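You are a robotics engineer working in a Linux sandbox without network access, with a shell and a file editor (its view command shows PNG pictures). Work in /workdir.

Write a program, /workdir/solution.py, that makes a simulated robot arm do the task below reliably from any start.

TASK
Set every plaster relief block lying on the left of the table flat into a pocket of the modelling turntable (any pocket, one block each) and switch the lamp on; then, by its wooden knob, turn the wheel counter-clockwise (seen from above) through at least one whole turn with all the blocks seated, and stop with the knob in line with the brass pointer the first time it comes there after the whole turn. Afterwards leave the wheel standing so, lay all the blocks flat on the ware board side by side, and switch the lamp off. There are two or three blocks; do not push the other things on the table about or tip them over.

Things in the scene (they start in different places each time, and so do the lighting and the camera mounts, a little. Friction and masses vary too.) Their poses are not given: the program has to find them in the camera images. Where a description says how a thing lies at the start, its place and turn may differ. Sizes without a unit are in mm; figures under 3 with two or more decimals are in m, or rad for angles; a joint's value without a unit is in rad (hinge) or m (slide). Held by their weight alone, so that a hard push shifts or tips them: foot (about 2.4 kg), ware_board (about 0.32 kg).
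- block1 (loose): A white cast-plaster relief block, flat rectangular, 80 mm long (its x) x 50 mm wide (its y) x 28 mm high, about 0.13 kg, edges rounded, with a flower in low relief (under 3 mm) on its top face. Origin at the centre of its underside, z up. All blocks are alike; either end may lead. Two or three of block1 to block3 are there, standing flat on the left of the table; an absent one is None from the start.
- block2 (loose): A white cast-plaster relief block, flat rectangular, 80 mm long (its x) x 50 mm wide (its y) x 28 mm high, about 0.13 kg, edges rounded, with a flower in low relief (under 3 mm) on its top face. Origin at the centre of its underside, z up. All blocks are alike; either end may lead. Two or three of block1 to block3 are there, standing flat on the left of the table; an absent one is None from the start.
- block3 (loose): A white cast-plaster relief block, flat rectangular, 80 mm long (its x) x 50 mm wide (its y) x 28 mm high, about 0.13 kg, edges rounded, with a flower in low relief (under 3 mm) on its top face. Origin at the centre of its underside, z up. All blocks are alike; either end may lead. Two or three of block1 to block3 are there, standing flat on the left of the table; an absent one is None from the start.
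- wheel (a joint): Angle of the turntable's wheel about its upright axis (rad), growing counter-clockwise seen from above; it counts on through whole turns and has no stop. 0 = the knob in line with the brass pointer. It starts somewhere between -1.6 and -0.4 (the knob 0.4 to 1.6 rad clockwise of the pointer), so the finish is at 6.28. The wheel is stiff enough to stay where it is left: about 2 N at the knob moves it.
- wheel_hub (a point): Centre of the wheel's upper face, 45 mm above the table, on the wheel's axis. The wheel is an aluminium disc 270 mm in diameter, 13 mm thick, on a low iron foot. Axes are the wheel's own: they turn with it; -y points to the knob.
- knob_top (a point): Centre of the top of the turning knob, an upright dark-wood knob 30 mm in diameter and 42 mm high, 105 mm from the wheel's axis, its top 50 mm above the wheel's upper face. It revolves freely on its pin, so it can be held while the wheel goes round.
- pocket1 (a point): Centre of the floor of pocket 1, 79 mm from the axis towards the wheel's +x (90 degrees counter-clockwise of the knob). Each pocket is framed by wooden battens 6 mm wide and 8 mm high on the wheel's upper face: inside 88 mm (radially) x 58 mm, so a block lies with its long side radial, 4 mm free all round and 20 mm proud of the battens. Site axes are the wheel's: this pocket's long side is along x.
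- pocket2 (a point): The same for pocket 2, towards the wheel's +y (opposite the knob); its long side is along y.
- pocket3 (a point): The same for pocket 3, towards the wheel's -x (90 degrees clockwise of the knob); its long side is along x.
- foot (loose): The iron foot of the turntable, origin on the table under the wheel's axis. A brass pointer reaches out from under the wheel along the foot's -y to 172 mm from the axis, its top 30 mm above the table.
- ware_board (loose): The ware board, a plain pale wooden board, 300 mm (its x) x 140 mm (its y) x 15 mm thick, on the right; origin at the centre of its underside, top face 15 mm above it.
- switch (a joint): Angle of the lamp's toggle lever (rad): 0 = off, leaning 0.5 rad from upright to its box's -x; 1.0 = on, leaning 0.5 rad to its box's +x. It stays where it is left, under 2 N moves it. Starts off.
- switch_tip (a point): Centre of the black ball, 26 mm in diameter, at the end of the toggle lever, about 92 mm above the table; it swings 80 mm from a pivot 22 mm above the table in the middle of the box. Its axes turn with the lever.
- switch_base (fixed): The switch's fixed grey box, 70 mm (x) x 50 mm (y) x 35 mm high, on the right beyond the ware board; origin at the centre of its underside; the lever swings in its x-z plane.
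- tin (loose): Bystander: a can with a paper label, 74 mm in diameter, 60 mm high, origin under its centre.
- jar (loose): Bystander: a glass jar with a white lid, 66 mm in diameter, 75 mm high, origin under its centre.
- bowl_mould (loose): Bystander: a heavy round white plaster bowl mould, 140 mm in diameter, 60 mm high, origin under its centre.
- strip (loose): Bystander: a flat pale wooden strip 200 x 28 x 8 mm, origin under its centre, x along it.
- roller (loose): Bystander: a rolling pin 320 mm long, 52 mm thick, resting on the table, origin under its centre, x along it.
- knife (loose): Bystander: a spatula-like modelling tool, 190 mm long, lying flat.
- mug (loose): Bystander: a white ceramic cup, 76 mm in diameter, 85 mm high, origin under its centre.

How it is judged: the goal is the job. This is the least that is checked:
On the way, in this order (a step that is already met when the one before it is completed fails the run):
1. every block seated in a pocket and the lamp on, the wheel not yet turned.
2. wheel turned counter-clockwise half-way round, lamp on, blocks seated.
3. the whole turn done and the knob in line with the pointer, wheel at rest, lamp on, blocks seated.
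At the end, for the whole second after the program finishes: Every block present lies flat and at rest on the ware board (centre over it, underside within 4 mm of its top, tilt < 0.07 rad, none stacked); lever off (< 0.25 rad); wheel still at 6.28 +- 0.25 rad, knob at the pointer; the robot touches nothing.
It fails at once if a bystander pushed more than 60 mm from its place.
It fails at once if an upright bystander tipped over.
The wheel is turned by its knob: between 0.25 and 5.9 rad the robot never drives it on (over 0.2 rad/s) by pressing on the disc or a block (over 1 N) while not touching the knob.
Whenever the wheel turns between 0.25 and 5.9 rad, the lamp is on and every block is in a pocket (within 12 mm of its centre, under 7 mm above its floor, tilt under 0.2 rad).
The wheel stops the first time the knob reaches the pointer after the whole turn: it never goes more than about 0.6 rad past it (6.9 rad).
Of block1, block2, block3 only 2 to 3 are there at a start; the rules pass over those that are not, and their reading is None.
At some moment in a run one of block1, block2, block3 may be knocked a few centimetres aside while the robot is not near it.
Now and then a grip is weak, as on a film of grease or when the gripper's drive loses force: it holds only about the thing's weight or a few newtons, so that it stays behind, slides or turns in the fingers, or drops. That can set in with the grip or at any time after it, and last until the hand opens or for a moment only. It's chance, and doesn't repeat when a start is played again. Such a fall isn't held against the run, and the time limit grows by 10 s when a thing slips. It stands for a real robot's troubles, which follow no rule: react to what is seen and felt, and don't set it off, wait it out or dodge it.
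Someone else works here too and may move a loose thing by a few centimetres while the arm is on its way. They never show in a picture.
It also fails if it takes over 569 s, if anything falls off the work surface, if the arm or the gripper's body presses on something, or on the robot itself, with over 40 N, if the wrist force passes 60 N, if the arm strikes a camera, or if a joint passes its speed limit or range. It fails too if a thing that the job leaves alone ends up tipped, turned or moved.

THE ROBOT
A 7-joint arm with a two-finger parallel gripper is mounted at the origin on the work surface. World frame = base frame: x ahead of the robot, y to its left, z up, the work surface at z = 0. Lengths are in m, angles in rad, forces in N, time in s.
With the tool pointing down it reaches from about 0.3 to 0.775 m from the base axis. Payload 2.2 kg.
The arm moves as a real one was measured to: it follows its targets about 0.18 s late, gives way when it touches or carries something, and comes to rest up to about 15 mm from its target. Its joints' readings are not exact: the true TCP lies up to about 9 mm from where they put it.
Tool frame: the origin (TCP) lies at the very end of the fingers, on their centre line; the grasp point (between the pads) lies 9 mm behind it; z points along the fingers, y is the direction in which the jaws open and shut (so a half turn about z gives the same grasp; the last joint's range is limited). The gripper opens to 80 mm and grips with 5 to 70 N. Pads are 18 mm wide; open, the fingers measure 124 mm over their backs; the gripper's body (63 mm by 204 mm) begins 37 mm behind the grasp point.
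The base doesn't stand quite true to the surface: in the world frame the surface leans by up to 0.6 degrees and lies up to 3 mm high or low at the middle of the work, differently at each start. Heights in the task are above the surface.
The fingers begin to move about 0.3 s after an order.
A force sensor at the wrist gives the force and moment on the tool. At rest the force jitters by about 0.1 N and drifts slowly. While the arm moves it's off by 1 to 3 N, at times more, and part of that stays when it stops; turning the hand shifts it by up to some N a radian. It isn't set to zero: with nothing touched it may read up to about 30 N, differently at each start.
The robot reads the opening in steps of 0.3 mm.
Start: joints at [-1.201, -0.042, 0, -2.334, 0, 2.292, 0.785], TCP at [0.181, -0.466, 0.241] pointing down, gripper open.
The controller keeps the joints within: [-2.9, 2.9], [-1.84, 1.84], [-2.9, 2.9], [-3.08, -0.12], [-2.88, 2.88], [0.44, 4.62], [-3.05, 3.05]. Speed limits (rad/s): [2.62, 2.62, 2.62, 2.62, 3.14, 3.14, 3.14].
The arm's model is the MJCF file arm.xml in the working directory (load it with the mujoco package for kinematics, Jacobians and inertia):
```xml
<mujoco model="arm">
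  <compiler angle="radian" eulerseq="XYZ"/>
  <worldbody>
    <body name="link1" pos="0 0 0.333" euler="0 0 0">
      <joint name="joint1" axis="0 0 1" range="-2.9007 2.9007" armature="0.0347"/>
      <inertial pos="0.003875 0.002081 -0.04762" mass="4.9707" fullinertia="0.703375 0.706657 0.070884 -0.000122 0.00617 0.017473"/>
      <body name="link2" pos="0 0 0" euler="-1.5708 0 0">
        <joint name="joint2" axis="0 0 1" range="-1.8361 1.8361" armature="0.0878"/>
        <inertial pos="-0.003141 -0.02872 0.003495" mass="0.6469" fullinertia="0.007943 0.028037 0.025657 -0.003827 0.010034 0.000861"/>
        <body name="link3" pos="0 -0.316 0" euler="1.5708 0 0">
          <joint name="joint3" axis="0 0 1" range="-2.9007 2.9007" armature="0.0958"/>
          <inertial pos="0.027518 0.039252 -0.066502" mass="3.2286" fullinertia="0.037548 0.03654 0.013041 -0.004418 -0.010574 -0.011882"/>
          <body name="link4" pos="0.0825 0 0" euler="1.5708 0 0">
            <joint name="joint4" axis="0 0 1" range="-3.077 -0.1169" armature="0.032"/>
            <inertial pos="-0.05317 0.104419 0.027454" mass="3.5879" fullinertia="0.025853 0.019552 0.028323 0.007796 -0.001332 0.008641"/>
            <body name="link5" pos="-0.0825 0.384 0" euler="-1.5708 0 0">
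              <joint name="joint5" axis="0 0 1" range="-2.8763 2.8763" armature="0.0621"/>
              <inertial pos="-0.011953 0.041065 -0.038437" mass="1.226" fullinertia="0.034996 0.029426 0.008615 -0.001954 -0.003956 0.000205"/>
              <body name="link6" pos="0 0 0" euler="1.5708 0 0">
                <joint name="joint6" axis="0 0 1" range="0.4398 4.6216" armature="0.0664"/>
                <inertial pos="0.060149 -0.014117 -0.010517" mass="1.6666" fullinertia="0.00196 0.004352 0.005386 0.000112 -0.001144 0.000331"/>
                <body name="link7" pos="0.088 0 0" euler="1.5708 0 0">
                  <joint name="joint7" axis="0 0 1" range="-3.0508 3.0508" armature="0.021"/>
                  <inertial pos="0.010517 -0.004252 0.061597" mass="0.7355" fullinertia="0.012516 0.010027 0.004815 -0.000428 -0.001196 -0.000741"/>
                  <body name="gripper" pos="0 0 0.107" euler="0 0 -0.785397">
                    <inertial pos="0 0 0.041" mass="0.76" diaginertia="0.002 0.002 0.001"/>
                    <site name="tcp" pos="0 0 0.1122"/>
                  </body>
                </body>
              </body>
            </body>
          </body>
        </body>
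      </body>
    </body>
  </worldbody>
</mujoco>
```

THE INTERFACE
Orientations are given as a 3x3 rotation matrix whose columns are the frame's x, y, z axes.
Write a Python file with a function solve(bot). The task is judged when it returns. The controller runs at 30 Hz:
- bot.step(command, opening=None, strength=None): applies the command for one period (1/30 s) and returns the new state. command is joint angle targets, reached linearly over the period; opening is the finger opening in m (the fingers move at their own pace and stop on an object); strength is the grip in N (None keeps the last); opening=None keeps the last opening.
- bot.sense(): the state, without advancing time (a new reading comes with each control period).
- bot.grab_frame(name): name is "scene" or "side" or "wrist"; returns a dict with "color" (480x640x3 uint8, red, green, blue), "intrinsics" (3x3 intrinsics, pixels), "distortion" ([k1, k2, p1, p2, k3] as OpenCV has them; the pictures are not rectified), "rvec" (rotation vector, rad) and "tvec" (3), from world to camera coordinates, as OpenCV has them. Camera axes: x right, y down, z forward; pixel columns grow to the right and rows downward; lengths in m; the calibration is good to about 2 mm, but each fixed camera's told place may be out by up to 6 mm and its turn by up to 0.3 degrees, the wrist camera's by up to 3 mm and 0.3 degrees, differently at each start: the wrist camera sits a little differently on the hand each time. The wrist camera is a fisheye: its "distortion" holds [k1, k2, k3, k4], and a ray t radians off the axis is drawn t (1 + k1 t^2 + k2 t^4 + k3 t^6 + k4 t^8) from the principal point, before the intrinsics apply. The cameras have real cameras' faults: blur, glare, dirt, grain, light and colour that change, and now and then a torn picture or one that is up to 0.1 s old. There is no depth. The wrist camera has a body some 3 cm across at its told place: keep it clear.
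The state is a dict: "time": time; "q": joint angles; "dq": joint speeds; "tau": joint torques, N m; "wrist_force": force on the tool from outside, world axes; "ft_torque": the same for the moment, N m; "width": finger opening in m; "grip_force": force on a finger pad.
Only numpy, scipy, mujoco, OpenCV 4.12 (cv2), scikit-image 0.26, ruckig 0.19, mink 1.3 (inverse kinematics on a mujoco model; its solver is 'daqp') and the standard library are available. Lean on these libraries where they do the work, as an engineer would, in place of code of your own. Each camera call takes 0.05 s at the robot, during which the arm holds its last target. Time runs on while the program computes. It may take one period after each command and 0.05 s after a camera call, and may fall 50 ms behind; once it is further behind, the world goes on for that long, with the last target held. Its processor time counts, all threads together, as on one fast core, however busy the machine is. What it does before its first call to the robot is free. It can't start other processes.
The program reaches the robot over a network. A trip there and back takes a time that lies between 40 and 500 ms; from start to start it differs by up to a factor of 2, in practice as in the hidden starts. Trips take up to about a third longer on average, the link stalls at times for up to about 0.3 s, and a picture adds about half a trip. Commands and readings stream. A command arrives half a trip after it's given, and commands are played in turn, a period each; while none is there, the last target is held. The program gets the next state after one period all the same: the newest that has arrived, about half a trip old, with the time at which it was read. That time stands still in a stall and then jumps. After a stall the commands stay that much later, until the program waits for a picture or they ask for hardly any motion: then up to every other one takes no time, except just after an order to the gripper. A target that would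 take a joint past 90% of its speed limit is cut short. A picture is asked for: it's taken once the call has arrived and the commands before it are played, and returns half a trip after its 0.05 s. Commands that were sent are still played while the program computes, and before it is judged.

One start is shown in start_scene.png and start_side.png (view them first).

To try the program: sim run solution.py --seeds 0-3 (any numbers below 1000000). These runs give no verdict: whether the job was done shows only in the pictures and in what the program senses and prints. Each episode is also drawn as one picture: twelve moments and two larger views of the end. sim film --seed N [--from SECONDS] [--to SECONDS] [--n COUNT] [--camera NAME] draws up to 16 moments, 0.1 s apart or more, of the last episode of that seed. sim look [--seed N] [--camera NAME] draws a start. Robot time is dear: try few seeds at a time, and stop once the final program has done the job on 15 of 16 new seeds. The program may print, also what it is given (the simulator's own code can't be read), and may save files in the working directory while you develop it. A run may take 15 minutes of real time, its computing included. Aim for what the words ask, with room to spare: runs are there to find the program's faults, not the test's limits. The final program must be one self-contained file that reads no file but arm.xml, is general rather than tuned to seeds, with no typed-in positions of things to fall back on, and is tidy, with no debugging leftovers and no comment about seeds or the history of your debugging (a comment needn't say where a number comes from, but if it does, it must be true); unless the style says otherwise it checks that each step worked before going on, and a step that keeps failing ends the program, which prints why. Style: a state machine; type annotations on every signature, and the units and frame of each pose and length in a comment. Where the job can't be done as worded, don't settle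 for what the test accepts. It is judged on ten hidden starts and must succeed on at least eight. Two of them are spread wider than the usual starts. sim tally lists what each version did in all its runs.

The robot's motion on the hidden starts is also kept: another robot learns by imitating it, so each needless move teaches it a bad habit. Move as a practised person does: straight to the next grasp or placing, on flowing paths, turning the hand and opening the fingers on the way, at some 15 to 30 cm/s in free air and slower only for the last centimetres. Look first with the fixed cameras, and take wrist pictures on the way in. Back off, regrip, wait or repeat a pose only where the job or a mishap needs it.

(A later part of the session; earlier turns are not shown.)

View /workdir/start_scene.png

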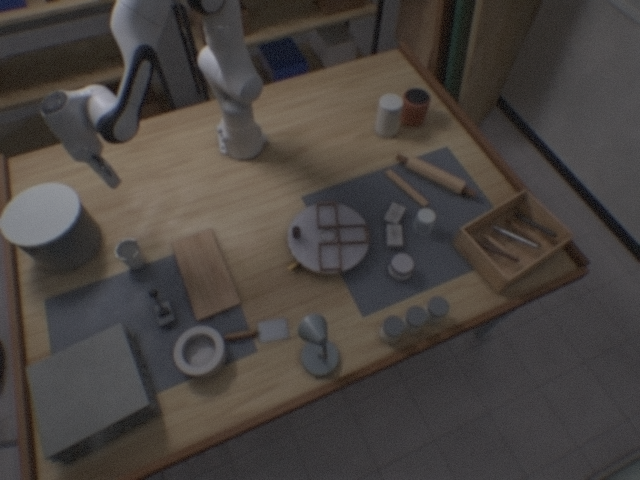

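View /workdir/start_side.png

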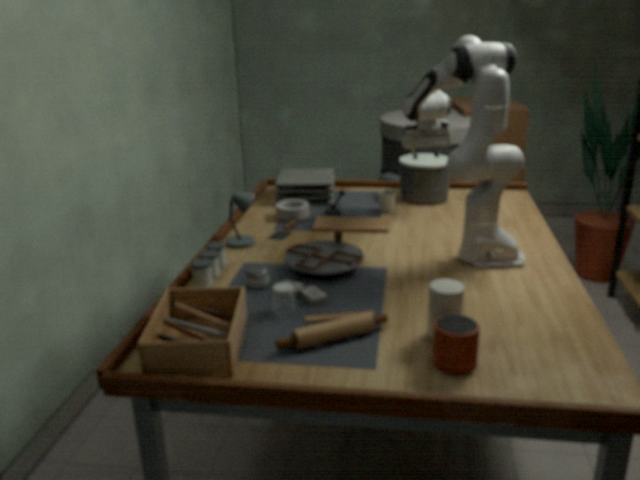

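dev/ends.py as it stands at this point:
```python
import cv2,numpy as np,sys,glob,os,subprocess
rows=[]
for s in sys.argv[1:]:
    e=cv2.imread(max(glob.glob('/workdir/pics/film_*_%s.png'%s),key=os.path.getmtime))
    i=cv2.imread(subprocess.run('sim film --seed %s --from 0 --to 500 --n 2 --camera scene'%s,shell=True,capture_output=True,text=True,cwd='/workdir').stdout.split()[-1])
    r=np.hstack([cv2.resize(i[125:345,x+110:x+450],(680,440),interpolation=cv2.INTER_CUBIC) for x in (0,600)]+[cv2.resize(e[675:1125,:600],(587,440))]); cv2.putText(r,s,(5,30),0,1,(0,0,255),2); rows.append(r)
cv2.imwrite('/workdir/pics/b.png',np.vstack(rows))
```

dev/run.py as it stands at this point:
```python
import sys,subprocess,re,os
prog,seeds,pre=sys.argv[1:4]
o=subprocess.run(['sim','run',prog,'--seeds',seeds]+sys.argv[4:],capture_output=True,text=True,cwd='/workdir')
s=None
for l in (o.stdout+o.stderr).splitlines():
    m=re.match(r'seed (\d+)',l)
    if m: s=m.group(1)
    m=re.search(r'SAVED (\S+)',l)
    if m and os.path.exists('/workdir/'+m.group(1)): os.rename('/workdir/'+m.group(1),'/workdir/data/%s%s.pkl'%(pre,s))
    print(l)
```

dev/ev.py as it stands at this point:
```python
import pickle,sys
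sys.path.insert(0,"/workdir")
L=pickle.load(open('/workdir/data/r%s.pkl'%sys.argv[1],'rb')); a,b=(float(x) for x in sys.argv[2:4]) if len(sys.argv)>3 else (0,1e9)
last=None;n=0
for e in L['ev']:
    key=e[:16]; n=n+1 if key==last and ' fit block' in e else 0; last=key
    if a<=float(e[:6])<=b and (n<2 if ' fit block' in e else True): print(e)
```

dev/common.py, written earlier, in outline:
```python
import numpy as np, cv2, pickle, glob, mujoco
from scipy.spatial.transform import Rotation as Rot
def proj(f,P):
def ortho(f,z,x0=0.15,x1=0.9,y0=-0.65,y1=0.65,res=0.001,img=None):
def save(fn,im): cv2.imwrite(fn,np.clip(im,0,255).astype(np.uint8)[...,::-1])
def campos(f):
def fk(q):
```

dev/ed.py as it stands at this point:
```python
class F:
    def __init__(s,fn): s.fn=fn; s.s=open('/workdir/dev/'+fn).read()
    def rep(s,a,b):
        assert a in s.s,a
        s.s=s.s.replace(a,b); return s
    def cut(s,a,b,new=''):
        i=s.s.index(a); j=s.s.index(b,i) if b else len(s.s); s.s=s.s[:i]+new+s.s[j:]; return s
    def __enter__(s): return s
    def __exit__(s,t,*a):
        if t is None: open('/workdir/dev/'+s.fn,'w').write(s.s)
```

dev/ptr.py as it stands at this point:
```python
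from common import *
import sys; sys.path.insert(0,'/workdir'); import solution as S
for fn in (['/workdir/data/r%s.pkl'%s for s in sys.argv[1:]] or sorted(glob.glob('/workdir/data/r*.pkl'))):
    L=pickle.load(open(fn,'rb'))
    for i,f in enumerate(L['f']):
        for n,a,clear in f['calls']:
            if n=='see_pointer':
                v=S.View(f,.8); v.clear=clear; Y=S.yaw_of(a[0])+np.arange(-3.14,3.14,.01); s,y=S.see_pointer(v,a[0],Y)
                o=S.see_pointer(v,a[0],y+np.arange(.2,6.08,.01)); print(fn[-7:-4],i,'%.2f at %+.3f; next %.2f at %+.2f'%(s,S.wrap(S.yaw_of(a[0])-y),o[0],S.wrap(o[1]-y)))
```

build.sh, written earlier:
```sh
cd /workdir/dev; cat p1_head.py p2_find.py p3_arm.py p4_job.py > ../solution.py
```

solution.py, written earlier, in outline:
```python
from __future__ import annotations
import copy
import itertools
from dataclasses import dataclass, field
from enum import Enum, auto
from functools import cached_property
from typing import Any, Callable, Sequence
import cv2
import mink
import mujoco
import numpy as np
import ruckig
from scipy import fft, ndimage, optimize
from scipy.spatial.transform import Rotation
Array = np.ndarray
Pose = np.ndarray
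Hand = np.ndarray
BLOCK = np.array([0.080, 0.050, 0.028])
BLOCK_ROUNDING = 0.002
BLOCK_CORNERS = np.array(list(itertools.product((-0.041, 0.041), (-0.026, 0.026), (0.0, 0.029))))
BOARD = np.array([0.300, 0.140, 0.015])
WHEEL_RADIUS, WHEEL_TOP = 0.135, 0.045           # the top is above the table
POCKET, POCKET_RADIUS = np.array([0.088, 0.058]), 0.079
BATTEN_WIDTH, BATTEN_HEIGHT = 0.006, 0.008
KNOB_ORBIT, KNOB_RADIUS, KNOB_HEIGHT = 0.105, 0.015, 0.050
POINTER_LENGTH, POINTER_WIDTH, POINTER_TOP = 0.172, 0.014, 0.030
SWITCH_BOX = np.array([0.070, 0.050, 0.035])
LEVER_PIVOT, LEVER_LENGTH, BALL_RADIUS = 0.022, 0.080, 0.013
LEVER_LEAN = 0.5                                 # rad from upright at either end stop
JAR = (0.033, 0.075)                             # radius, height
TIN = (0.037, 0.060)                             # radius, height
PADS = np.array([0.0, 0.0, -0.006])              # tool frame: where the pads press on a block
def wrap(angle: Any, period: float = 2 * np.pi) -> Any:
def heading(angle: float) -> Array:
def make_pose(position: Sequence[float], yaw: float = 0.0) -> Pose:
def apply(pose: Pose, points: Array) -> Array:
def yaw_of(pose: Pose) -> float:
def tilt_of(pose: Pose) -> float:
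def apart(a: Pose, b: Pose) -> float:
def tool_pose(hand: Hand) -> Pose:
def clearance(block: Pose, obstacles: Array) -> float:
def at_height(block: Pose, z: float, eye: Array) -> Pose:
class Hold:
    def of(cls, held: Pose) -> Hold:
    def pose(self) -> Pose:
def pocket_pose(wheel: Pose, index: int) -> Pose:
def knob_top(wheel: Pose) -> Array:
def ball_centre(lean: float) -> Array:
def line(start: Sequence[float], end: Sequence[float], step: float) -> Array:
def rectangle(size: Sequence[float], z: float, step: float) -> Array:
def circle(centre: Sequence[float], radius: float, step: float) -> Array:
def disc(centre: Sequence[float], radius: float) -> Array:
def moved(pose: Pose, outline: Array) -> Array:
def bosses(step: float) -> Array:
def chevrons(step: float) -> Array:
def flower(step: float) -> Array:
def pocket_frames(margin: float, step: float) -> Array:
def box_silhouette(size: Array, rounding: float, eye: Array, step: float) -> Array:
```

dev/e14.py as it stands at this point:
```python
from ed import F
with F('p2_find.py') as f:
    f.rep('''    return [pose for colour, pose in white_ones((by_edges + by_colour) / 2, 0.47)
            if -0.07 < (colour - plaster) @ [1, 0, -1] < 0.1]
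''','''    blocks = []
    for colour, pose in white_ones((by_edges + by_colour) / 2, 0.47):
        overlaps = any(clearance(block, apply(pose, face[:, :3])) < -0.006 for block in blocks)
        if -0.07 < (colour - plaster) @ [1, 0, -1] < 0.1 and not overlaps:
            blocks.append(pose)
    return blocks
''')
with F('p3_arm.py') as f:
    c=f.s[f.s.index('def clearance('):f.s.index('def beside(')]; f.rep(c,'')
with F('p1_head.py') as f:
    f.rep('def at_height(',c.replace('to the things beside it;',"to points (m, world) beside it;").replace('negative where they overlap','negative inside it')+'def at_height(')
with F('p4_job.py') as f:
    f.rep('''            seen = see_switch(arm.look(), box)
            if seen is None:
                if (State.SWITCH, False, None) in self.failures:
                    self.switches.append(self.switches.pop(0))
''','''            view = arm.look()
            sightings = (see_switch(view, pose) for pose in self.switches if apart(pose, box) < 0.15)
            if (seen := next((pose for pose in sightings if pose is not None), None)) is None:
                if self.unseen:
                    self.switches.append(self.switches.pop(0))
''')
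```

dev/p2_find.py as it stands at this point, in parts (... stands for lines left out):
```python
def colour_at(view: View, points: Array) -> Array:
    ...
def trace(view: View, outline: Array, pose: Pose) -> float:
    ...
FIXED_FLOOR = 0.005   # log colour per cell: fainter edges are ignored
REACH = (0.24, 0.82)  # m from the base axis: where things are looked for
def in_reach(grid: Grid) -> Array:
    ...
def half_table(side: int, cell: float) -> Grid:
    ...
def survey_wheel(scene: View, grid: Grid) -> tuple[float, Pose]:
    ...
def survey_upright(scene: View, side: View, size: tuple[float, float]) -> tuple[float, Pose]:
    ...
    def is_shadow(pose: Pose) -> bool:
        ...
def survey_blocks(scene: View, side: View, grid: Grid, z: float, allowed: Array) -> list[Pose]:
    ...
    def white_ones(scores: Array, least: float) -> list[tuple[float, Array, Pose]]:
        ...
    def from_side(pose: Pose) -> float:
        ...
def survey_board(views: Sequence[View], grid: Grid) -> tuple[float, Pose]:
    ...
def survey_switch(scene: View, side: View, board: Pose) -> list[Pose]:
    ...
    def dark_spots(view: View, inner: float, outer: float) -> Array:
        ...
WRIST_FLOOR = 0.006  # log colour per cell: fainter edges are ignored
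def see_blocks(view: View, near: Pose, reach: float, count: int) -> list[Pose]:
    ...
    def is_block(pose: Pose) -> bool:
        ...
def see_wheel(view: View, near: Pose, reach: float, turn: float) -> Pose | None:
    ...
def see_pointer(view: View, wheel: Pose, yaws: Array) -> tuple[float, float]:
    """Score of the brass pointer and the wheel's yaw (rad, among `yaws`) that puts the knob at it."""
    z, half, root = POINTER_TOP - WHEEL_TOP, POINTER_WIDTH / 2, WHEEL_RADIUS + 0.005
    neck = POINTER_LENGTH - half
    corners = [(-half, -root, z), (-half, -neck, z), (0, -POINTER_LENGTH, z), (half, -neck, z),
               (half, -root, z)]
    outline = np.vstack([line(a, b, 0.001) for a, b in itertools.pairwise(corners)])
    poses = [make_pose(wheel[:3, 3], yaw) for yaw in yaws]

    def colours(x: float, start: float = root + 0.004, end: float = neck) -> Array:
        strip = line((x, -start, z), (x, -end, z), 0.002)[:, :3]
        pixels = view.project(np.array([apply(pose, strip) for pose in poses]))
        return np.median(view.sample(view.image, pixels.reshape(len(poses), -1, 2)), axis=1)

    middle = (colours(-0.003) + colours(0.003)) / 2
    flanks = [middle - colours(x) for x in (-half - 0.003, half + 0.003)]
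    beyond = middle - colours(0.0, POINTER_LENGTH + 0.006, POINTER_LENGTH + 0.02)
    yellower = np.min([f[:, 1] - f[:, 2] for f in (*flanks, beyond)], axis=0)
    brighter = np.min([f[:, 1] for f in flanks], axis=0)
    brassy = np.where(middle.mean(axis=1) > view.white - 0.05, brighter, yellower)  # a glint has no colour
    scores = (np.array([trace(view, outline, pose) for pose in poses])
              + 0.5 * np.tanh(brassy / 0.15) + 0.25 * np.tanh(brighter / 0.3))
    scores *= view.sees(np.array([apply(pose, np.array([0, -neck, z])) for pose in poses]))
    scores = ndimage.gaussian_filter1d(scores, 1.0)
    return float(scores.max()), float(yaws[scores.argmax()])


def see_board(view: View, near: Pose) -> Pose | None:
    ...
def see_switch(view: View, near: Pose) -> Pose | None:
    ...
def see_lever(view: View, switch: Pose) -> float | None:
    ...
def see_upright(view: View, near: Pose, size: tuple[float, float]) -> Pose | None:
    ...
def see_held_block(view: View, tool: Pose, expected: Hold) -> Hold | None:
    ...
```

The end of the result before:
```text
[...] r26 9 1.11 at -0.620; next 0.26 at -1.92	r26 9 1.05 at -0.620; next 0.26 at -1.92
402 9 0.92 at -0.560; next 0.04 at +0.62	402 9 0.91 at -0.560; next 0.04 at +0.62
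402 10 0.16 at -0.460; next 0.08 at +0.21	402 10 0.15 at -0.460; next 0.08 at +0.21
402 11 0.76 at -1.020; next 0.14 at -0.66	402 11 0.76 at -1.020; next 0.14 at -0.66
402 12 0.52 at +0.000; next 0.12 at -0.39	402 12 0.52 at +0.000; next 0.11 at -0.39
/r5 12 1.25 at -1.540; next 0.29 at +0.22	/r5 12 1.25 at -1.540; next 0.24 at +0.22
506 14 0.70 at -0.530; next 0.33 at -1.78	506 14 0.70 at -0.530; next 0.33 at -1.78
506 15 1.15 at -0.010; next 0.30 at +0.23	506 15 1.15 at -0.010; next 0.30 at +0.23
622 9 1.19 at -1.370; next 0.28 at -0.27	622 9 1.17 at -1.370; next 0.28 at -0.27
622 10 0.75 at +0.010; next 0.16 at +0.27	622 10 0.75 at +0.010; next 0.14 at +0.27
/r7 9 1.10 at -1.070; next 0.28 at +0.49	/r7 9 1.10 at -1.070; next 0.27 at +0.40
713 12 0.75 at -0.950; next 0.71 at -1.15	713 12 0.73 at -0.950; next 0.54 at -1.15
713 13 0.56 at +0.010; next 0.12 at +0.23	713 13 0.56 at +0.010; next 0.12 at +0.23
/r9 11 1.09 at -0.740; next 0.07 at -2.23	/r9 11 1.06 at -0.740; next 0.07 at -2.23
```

```bash
cd /workdir; python -m pyflakes solution.py; awk 'length>110' solution.py; md5sum solution.py; sim run solution.py --seeds 720-723 | grep -v drawn; python dev/ends.py 720 721 722 723
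```

View /workdir/pics/b.png

```text
596f1d6b3bda0609c1aa2c15a95ab9a4  solution.py
seed 720: ran (76.35 s, 2.31 s of it while the program computed)
  peaks (forces smoothed over 0.04 s; joint_speed as a share of its limit): {'wrist_N': 11.04, 'joint_speed': 0.46}
  printed:
    Job done after 74.8 s.
seed 721: ran (113.47 s, 3.45 s of it while the program computed)
  peaks (forces smoothed over 0.04 s; joint_speed as a share of its limit): {'wrist_N': 9.41, 'joint_speed': 0.58}; upsets: ['block1 was moved 25 mm at 5.5 s', 'block2 knocked at 42.4 s']
  printed:
    19.7 s, SEAT: the block slipped out of the fingers
    62.8 s, TURN: the knob was not seen in line with the pointer
    84.0 s, LAY: the block slipped out of the fingers
    Job done after 111.9 s.
seed 722: ran (86.94 s, 2.09 s of it while the program computed)
  peaks (forces smoothed over 0.04 s; joint_speed as a share of its limit): {'wrist_N': 8.9, 'joint_speed': 0.46}; upsets: ['block1 was moved 33 mm at 6.9 s', 'block1 knocked at 65.8 s']
  printed:
    Job done after 85.3 s.
seed 723: ran (110.55 s, 3.52 s of it while the program computed)
  peaks (forces smoothed over 0.04 s; joint_speed as a share of its limit): {'wrist_N': 10.08, 'joint_speed': 0.69}; upsets: ['block2 knocked at 41.7 s']
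  printed:
    10.2 s, SEAT: the block slipped out of the fingers
    62.8 s, TURN: the knob was not seen in line with the pointer
    82.0 s, LAY: the block slipped out of the fingers
    Job done after 109.0 s.
4 run
```

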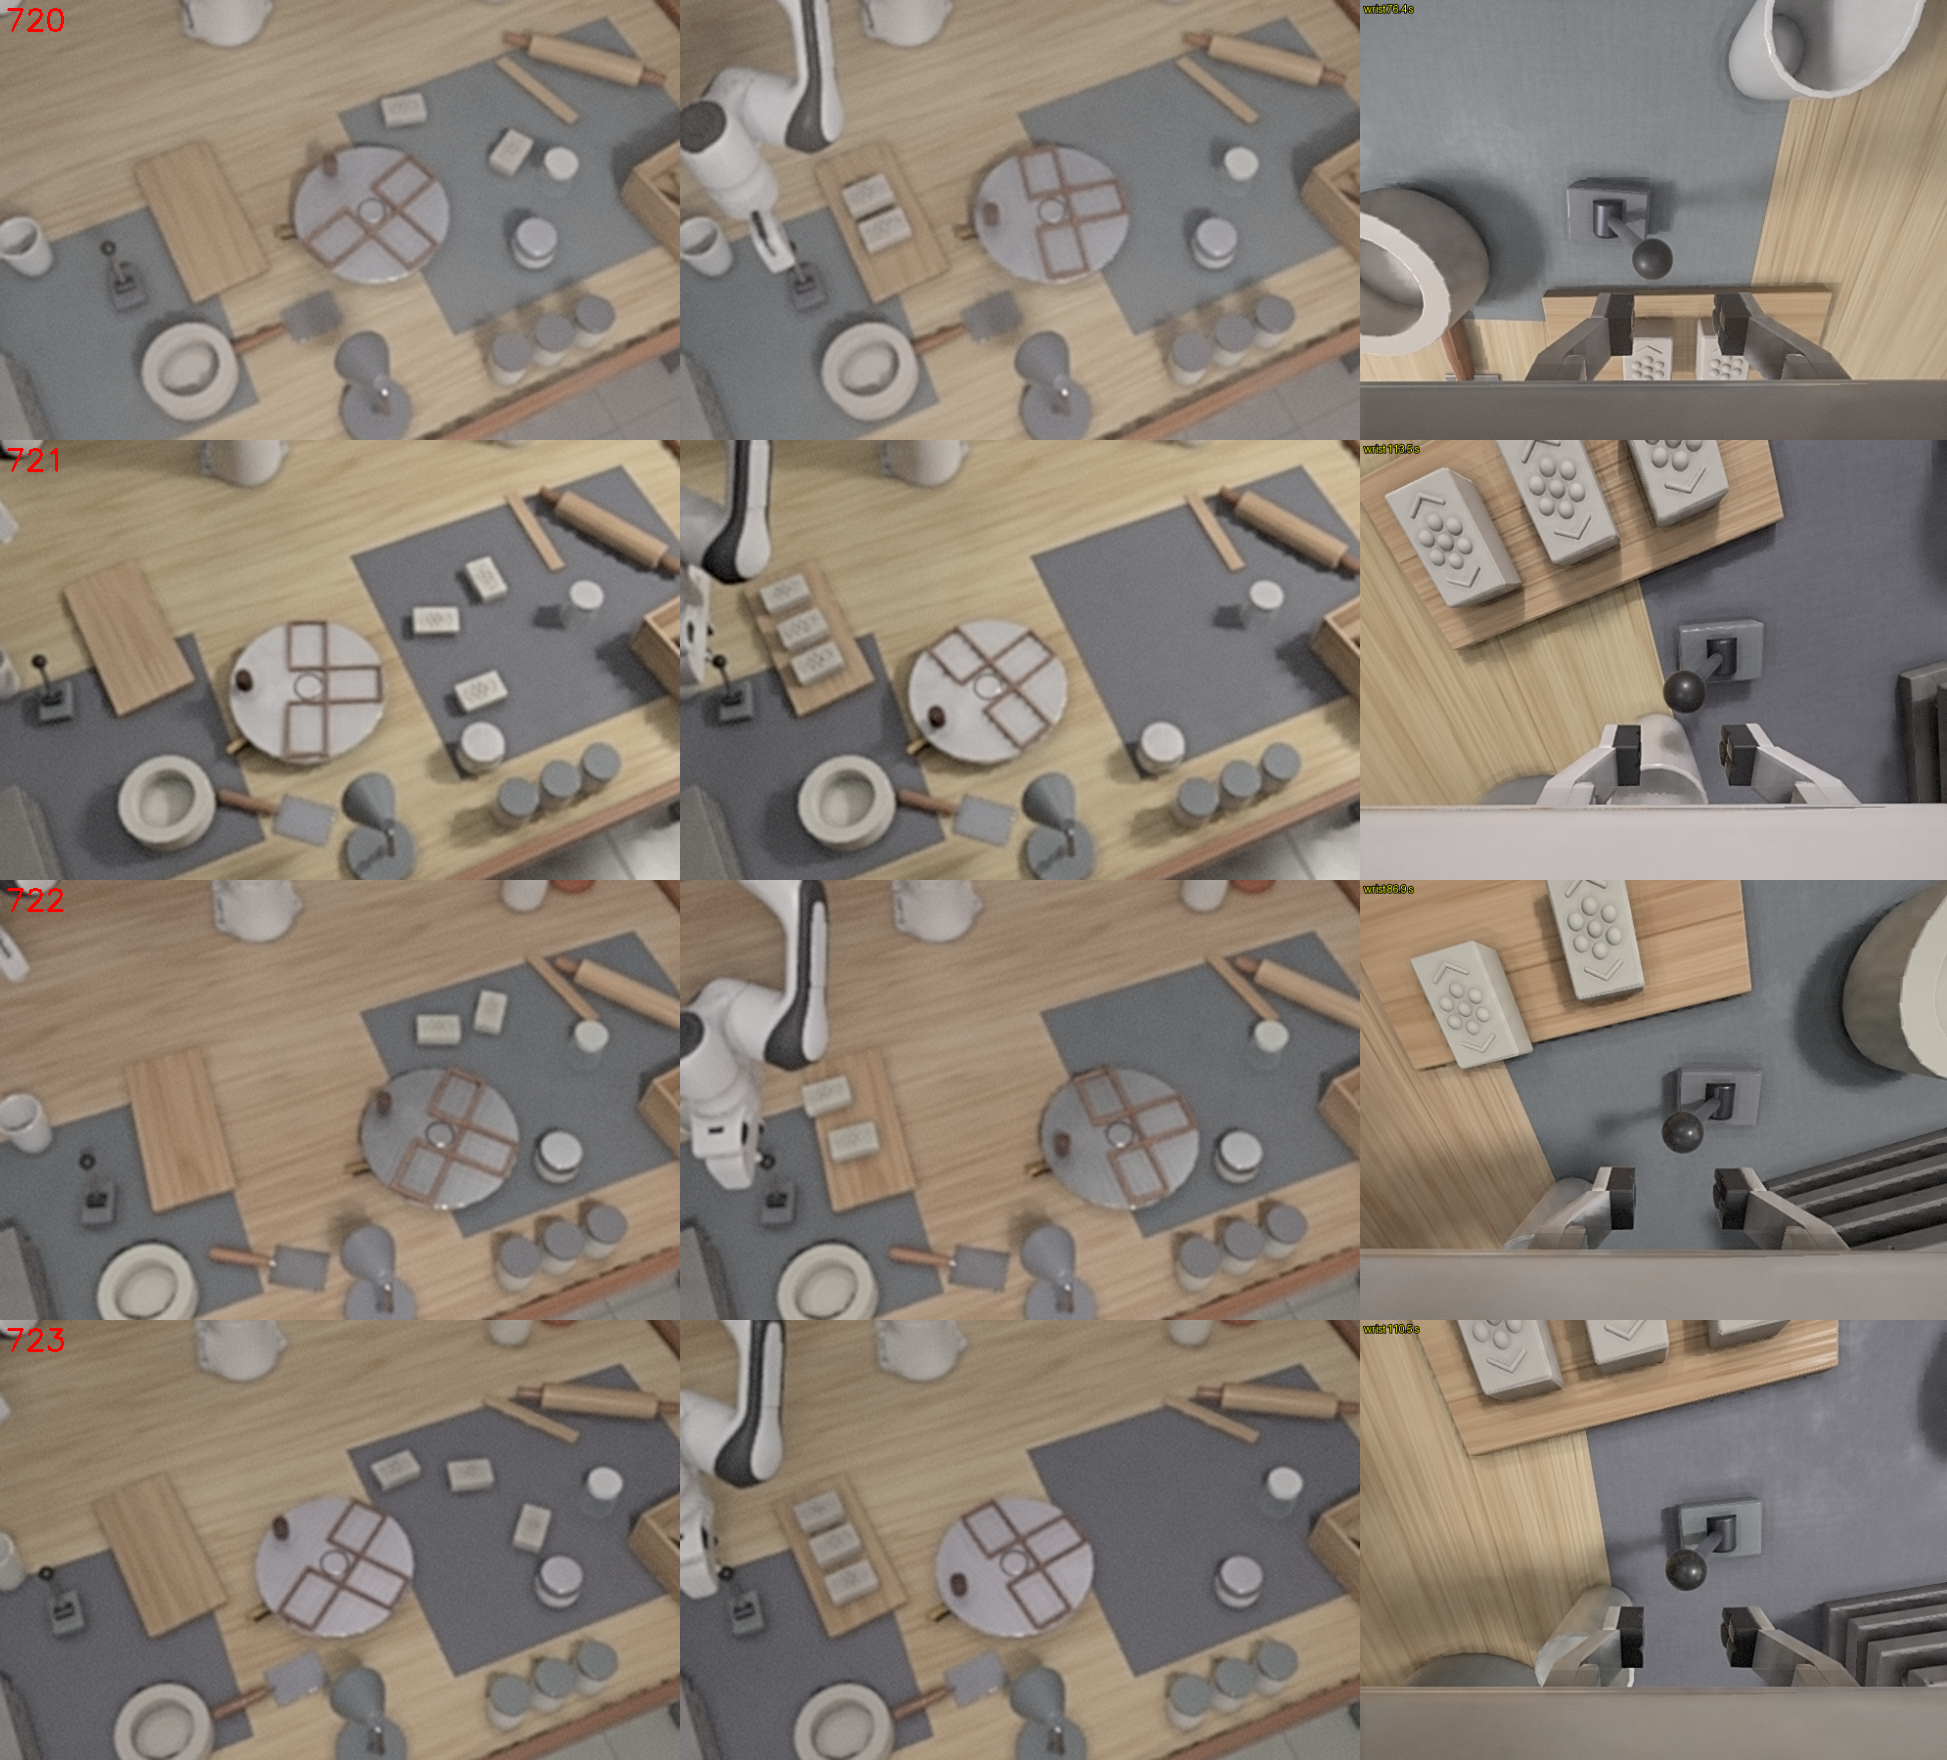

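```bash
cd /workdir/dev; python run.py dev/rec.py 721 r | grep -v 'drawn\|SAVED'; python run.py dev/rec.py 723 r | grep -v 'drawn\|SAVED'; for s in 721 723; do python ev.py $s 42 70 | grep -B4 'see_pointer'; done; cat > t23.py <<'E'
from common import *
import sys,itertools; sys.path.insert(0,'/workdir'); import solution as S
z, half, root = S.POINTER_TOP - S.WHEEL_TOP, S.POINTER_WIDTH / 2, S.WHEEL_RADIUS + 0.005
neck = S.POINTER_LENGTH - half
corners = [(-half, -root, z), (-half, -neck, z), (0, -S.POINTER_LENGTH, z), (half, -neck, z),(half, -root, z)]
o=np.vstack([S.line(a, b, 0.001) for a, b in itertools.pairwise(corners)]); ims=[]
for s in sys.argv[1:]:
  L=pickle.load(open('/workdir/data/r%s.pkl'%s,'rb'))
  fs=[f for f in L['f'] if any(c[0]=='see_pointer' for c in f['calls'])]
  f=fs[1] if s!='402' else fs[3]
  n,a,clear=[c for c in f['calls'] if c[0]=='see_pointer'][0]
  v=S.View(f,.8); v.clear=clear; wheel=a[0]; sc,y=S.see_pointer(v,*a); p=S.make_pose(wheel[:3,3],y)
  print(s,'%.2f'%sc,'off %.3f'%S.wrap(S.yaw_of(wheel)-y),'trace %.2f'%S.trace(v,o,p))
  im=f['color'].copy(); U=v.project(S.apply(p,o[:,:3]))
  for u in U: cv2.circle(im,tuple(np.round(u).astype(int)),0,(255,0,0),-1)
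  c=v.project(S.apply(wheel,o[:,:3])).mean(0).astype(int); ims.append(cv2.resize(np.pad(im,((80,80),(80,80),(0,0)))[c[1]:c[1]+160,c[0]:c[0]+160],None,fx=3,fy=3))
while len(ims)%4: ims.append(ims[0]*0)
save('/workdir/pics/a.png',np.vstack([np.hstack(ims[i:i+4]) for i in range(0,len(ims),4)]))
E
python t23.py 721 723 713 622 506 105 402
```

View /workdir/pics/a.png

```text
seed 721: ran (100.53 s, 2.98 s of it while the program computed)
  peaks (forces smoothed over 0.04 s; joint_speed as a share of its limit): {'wrist_N': 9.78, 'joint_speed': 0.65}; upsets: ['block1 was moved 25 mm at 5.5 s', 'block2 knocked at 42.4 s']
  printed:
    Job done after 97.6 s.
1 run
seed 723: ran (101.22 s, 3.43 s of it while the program computed)
  peaks (forces smoothed over 0.04 s; joint_speed as a share of its limit): {'wrist_N': 9.94, 'joint_speed': 0.68}; upsets: ['block2 knocked at 37.1 s']
  printed:
    57.3 s, TURN: the knob was not seen in line with the pointer
    Job done after 98.2 s.
1 run
  45.8 k1094 f11     fit batten sup 0.86 vis 0.58 [ 0.5793 -0.0746  0.0519] yaw -0.383 tilt 0.001
  45.8 k1094 f11     fit batten sup 0.59 vis 0.66 [ 0.597  -0.0817  0.0516] yaw -0.384 tilt 0.001
  45.8 k1094 f11     fit batten sup 0.47 vis 0.71 [ 0.6223 -0.0918  0.0511] yaw -0.384 tilt 0.001
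  45.8 k1094 f11     fit block_ sup 0.90 vis 1.00 [ 0.6108 -0.0023  0.048 ] yaw 1.211 tilt 0.012 tr 0.43
  45.8 k1094 f11     see_pointer (1.247886763040026, 0.3045474078792022)
--
  49.0 k1185 f11   grip True w 0.0290 f 25.0 err [ 0.6  0.4 -1. ]
  57.9 k1432 f12     fit batten sup 0.49 vis 0.17 [ 0.5823 -0.082   0.0558] yaw 0.326 tilt 0.000
  57.9 k1432 f12     fit batten sup 0.31 vis 0.32 [ 0.5994 -0.1353  0.0523] yaw 0.329 tilt 0.000
  57.9 k1432 f12     fit batten sup 0.95 vis 0.08 [ 0.5783 -0.0731  0.0524] yaw 0.317 tilt 0.000
  57.9 k1432 f12     see_pointer (1.2791178369900738, -5.968637899300387)
  44.7 k1068 f11     fit batten sup 0.98 vis 0.77 [ 0.5707 -0.0111  0.0492] yaw -0.904 tilt 0.001
  44.7 k1068 f11     fit batten sup 0.49 vis 0.86 [0.6208 0.0287 0.0495] yaw -0.904 tilt 0.000
  44.7 k1068 f11     fit batten sup 0.52 vis 0.83 [ 0.6103 -0.0613  0.0499] yaw -0.904 tilt 0.000
  44.7 k1068 f11     fit block_ sup 0.93 vis 1.00 [ 0.6195 -0.0681  0.0476] yaw 2.241 tilt 0.031 tr 0.54
  44.7 k1068 f11     see_pointer (1.1640676010502418, 0.19209738528780496)
--
  47.9 k1159 f11   grip True w 0.0290 f 25.0 err [ 0.7  0.9 -0.6]
  57.3 k1418 f12     fit batten sup 0.64 vis 0.21 [ 0.5696 -0.0156  0.0477] yaw 0.272 tilt 0.000
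  57.3 k1418 f12     fit batten sup 0.70 vis 0.27 [ 0.5718 -0.0074  0.0409] yaw 0.247 tilt 0.000
  57.3 k1418 f12     fit batten sup 0.60 vis 0.24 [ 0.5533 -0.0071  0.0367] yaw 0.230 tilt 0.001
  57.3 k1418 f12     see_pointer (0.9871312782356816, -6.1310879218917815)
--
  59.5 k1465 f13     fit batten sup 0.92 vis 0.79 [ 0.5707 -0.0108  0.0459] yaw 0.196 tilt 0.001
  59.5 k1465 f13     fit batten sup 0.40 vis 0.85 [0.6324 0.0014 0.0455] yaw 1.764 tilt 0.000
  59.5 k1465 f13     fit batten sup 0.92 vis 0.79 [ 0.5708 -0.0108  0.0459] yaw 0.196 tilt 0.001
  59.5 k1465 f13     fit block_ sup 0.94 vis 1.00 [0.644  0.0075 0.0514] yaw 0.196 tilt 0.012 tr 0.53
  59.5 k1465 f13     see_pointer (0.924423491782865, -6.092375635018881)
721 1.28 off 0.002 trace 0.65
723 0.99 off 0.095 trace 0.55
713 0.58 off 0.015 trace 0.39
622 0.73 off 0.012 trace 0.68
506 1.15 off -0.016 trace 0.79
105 0.66 off -0.006 trace 0.37
402 0.49 off 0.003 trace 0.30
```

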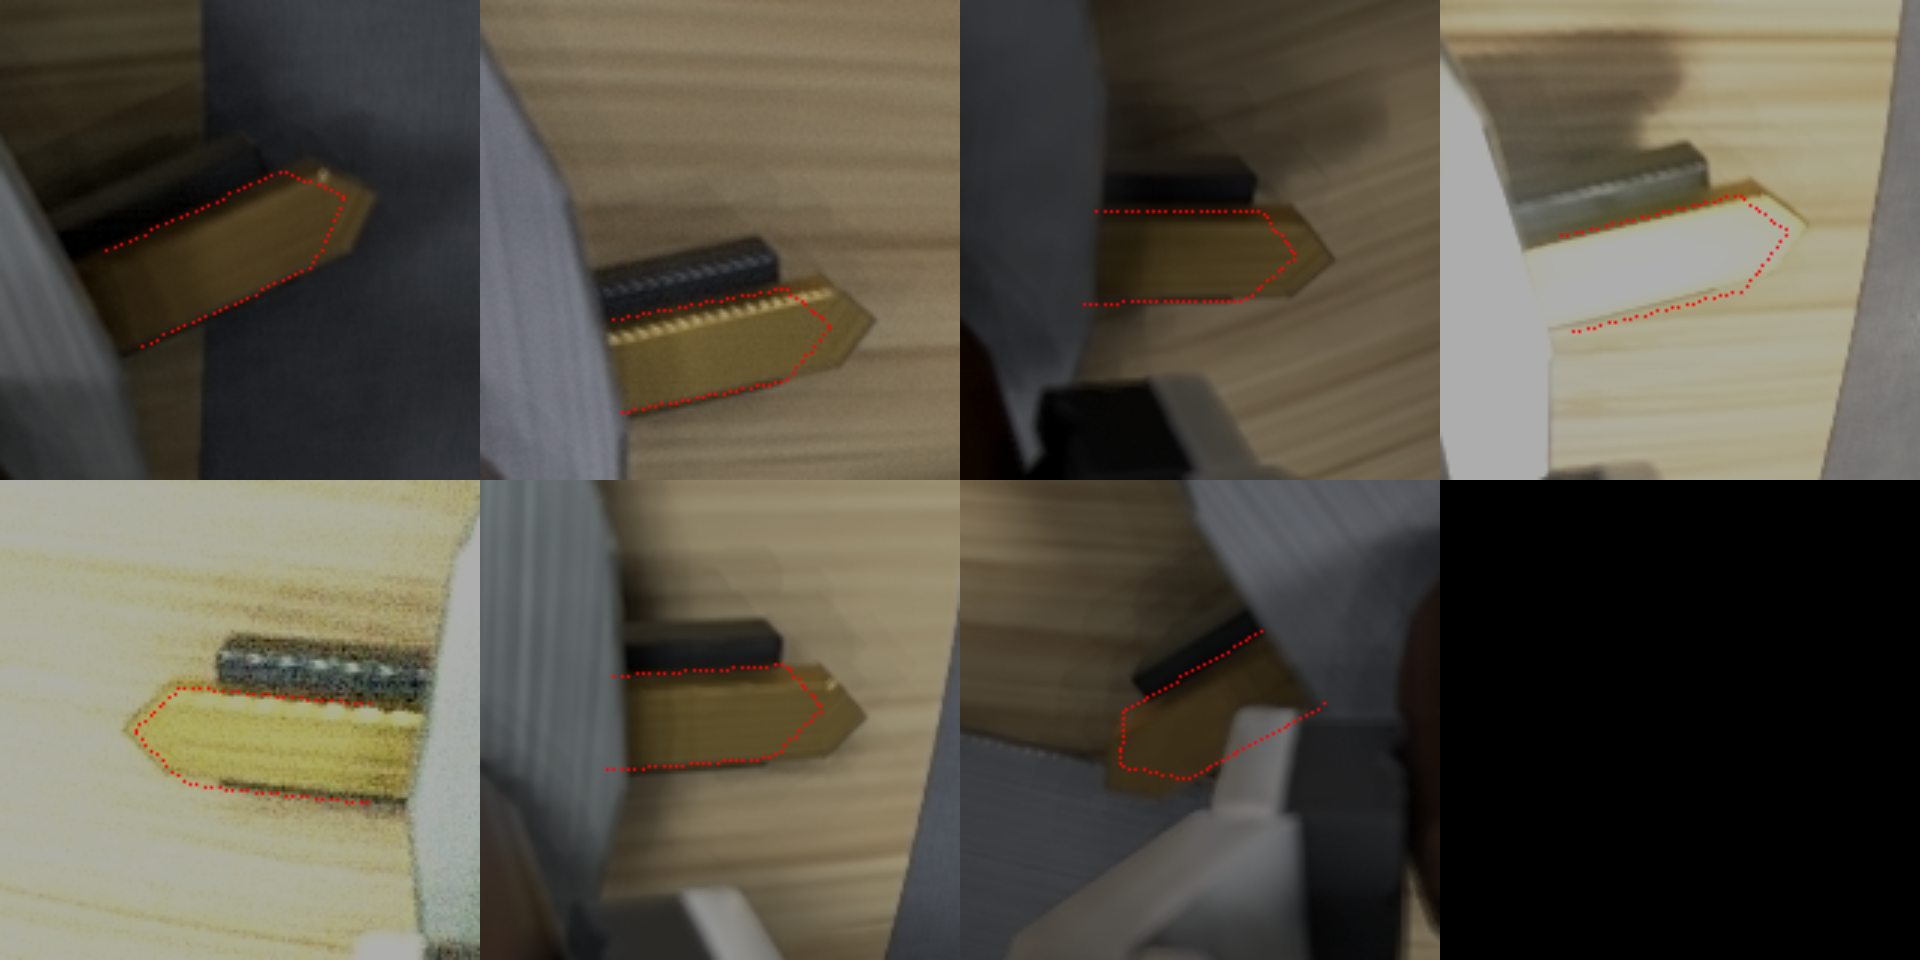

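```bash
cd /workdir/dev; python - <<'E'
from ed import F
with F('p2_find.py') as f:
    f.rep('''    neck = POINTER_LENGTH - half
    corners = [(-half, -root, z), (-half, -neck, z), (0, -POINTER_LENGTH, z), (half, -neck, z),
               (half, -root, z)]
''','''    neck, tip = POINTER_LENGTH - 0.003, POINTER_LENGTH + 0.004  # its point as the pictures show it
    corners = [(-half, -root, z), (-half, -neck, z), (0, -tip, z), (half, -neck, z), (half, -root, z)]
''')
    f.rep("colours(0.0, POINTER_LENGTH + 0.006, POINTER_LENGTH + 0.02)","colours(0.0, tip + 0.004, tip + 0.018)")
E
sh build.sh; python ptr.py > /tmp/a2.txt; cat /tmp/a2.txt; cat > t24.py <<'E'
from common import *
import sys; sys.path.insert(0,'/workdir'); import solution as S
np.set_printoptions(precision=4,suppress=True)
for s in sys.argv[1:]:
  L=pickle.load(open('/workdir/data/r%s.pkl'%s,'rb'))
  for i,f in enumerate(L['f']):
    c={c[0]:c for c in f['calls']}
    if 'see_pointer' in c:
      v=S.View(f,.8); v.clear=c['see_pointer'][2]; out=[]
      for w in (c['see_wheel'][1][0],c['see_pointer'][1][0]):
        sc,y=S.see_pointer(v,w,S.yaw_of(w)+np.arange(-1.7,1.7,.01)); out.append('%s yaw %.3f: %.2f off %+.3f'%(w[:3,3],S.yaw_of(w),sc,S.yaw_of(w)-y))
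      print(s,i,'CLOSE' if v.eye[2]<0.24 else 'far  ',' | '.join(out))
E
python t24.py 721 723 713 622 506 105 402
```

```text
100 10 0.73 at -0.430; next 0.15 at +2.53
101 11 1.13 at -0.510; next 0.41 at +0.27
101 12 1.14 at -2.090; next 0.39 at +0.20
102 9 1.33 at -0.780; next 0.17 at -0.46
103 11 1.13 at -1.320; next 0.34 at -0.23
104 12 1.26 at -1.160; next 0.31 at +0.27
105 9 1.09 at -1.140; next 0.14 at +0.20
105 10 0.75 at +0.000; next 0.08 at +0.21
106 10 0.78 at -0.950; next 0.09 at -2.28
107 12 0.88 at -1.010; next 0.09 at +0.30
r13 21 0.43 at -1.510; next -0.00 at +0.85
r14 11 1.13 at -1.420; next 0.25 at -0.46
r17 14 0.89 at -1.350; next 0.23 at +2.49
r20 11 1.21 at -1.110; next 0.25 at +0.43
r26 9 1.06 at -0.620; next 0.27 at -0.23
402 9 0.90 at -0.570; next 0.02 at -0.53
402 10 0.17 at -0.460; next 0.11 at +0.21
402 11 0.40 at -1.010; next 0.12 at -0.65
402 12 0.60 at +0.000; next 0.10 at -0.42
/r5 12 1.24 at -1.540; next 0.19 at +0.22
506 14 0.64 at -0.530; next 0.30 at -1.79
506 15 1.13 at -0.010; next 0.31 at +0.23
622 9 1.22 at -1.370; next 0.30 at -0.27
622 10 0.80 at +0.010; next 0.16 at -0.22
/r7 9 1.01 at -1.070; next 0.30 at +0.40
713 12 0.68 at -0.950; next 0.47 at -1.15
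713 13 0.69 at +0.010; next 0.14 at +0.23
721 11 1.34 at -0.690; next 0.18 at +2.37
721 12 1.40 at +0.000; next 0.03 at +0.27
723 11 1.12 at -1.100; next 0.15 at +0.24
723 12 1.02 at +0.090; next 0.20 at +0.20
723 13 1.10 at +0.010; next 0.11 at -0.33
/r9 11 1.07 at -0.740; next 0.08 at -2.23
721 11 far   [ 0.5783 -0.0722  0.049 ] yaw -0.383: 1.06 off -0.680 | [ 0.5793 -0.0746  0.0519] yaw -0.383: 1.34 off -0.690
721 12 CLOSE [ 0.5782 -0.0736  0.0519] yaw 0.316: 1.42 off -0.000 | [ 0.5783 -0.0731  0.0524] yaw 0.317: 1.40 off -0.000
723 11 far   [ 0.5666 -0.0102  0.0496] yaw -0.902: 1.10 off -1.120 | [ 0.5707 -0.0111  0.0492] yaw -0.904: 1.12 off -1.100
723 12 CLOSE [ 0.5695 -0.0082  0.0492] yaw 0.203: 1.11 off +0.010 | [ 0.5718 -0.0074  0.0409] yaw 0.247: 1.02 off +0.090
723 13 far   [ 0.5718 -0.0074  0.0409] yaw 0.247: 0.93 off +0.080 | [ 0.5707 -0.0108  0.0459] yaw 0.196: 1.10 off +0.010
713 12 far   [0.5447 0.1119 0.0478] yaw -1.293: 0.64 off -1.010 | [0.5554 0.1107 0.0493] yaw -1.298: 0.68 off -0.950
713 13 CLOSE [0.5544 0.1114 0.0493] yaw -0.345: 0.78 off -0.000 | [0.5503 0.1113 0.0411] yaw -0.331: 0.69 off +0.010
622 9 far   [ 0.5206 -0.0207  0.0468] yaw -1.189: 0.98 off -1.390 | [ 0.526  -0.0254  0.0487] yaw -1.185: 1.22 off -1.370
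622 10 CLOSE [ 0.5257 -0.0261  0.0487] yaw 0.195: 0.68 off +0.020 | [ 0.5237 -0.0239  0.0482] yaw 0.195: 0.80 off +0.010
506 14 far   [0.5157 0.0676 0.051 ] yaw -0.490: 0.70 off -0.540 | [0.5169 0.0626 0.0545] yaw -0.491: 0.64 off -0.530
506 15 CLOSE [0.5138 0.0651 0.0545] yaw 0.031: 1.19 off -0.010 | [0.5143 0.0618 0.054 ] yaw 0.030: 1.13 off -0.010
105 9 far   [ 0.5193 -0.02    0.0526] yaw -1.130: 1.01 off -1.160 | [ 0.524  -0.023   0.0533] yaw -1.141: 1.09 off -1.140
105 10 CLOSE [ 0.5223 -0.018   0.0533] yaw 0.002: 0.78 off -0.000 | [ 0.5207 -0.0188  0.0481] yaw -0.001: 0.75 off -0.000
402 9 far   [0.5765 0.0338 0.049 ] yaw -0.703: 0.82 off -0.580 | [0.5801 0.0313 0.0518] yaw -0.709: 0.90 off -0.570
402 10 CLOSE [0.5801 0.0313 0.0518] yaw -0.145: 0.05 off +0.040 | [0.6043 0.0169 0.0506] yaw -0.409: 0.17 off -0.460
402 11 far   [0.6043 0.0169 0.0506] yaw -0.409: 0.61 off -1.020 | [0.6057 0.0144 0.0522] yaw -0.410: 0.40 off -1.010
402 12 CLOSE [0.6047 0.017  0.0522] yaw 0.619: 0.62 off +0.010 | [0.6032 0.0165 0.0497] yaw 0.622: 0.60 off -0.000
```

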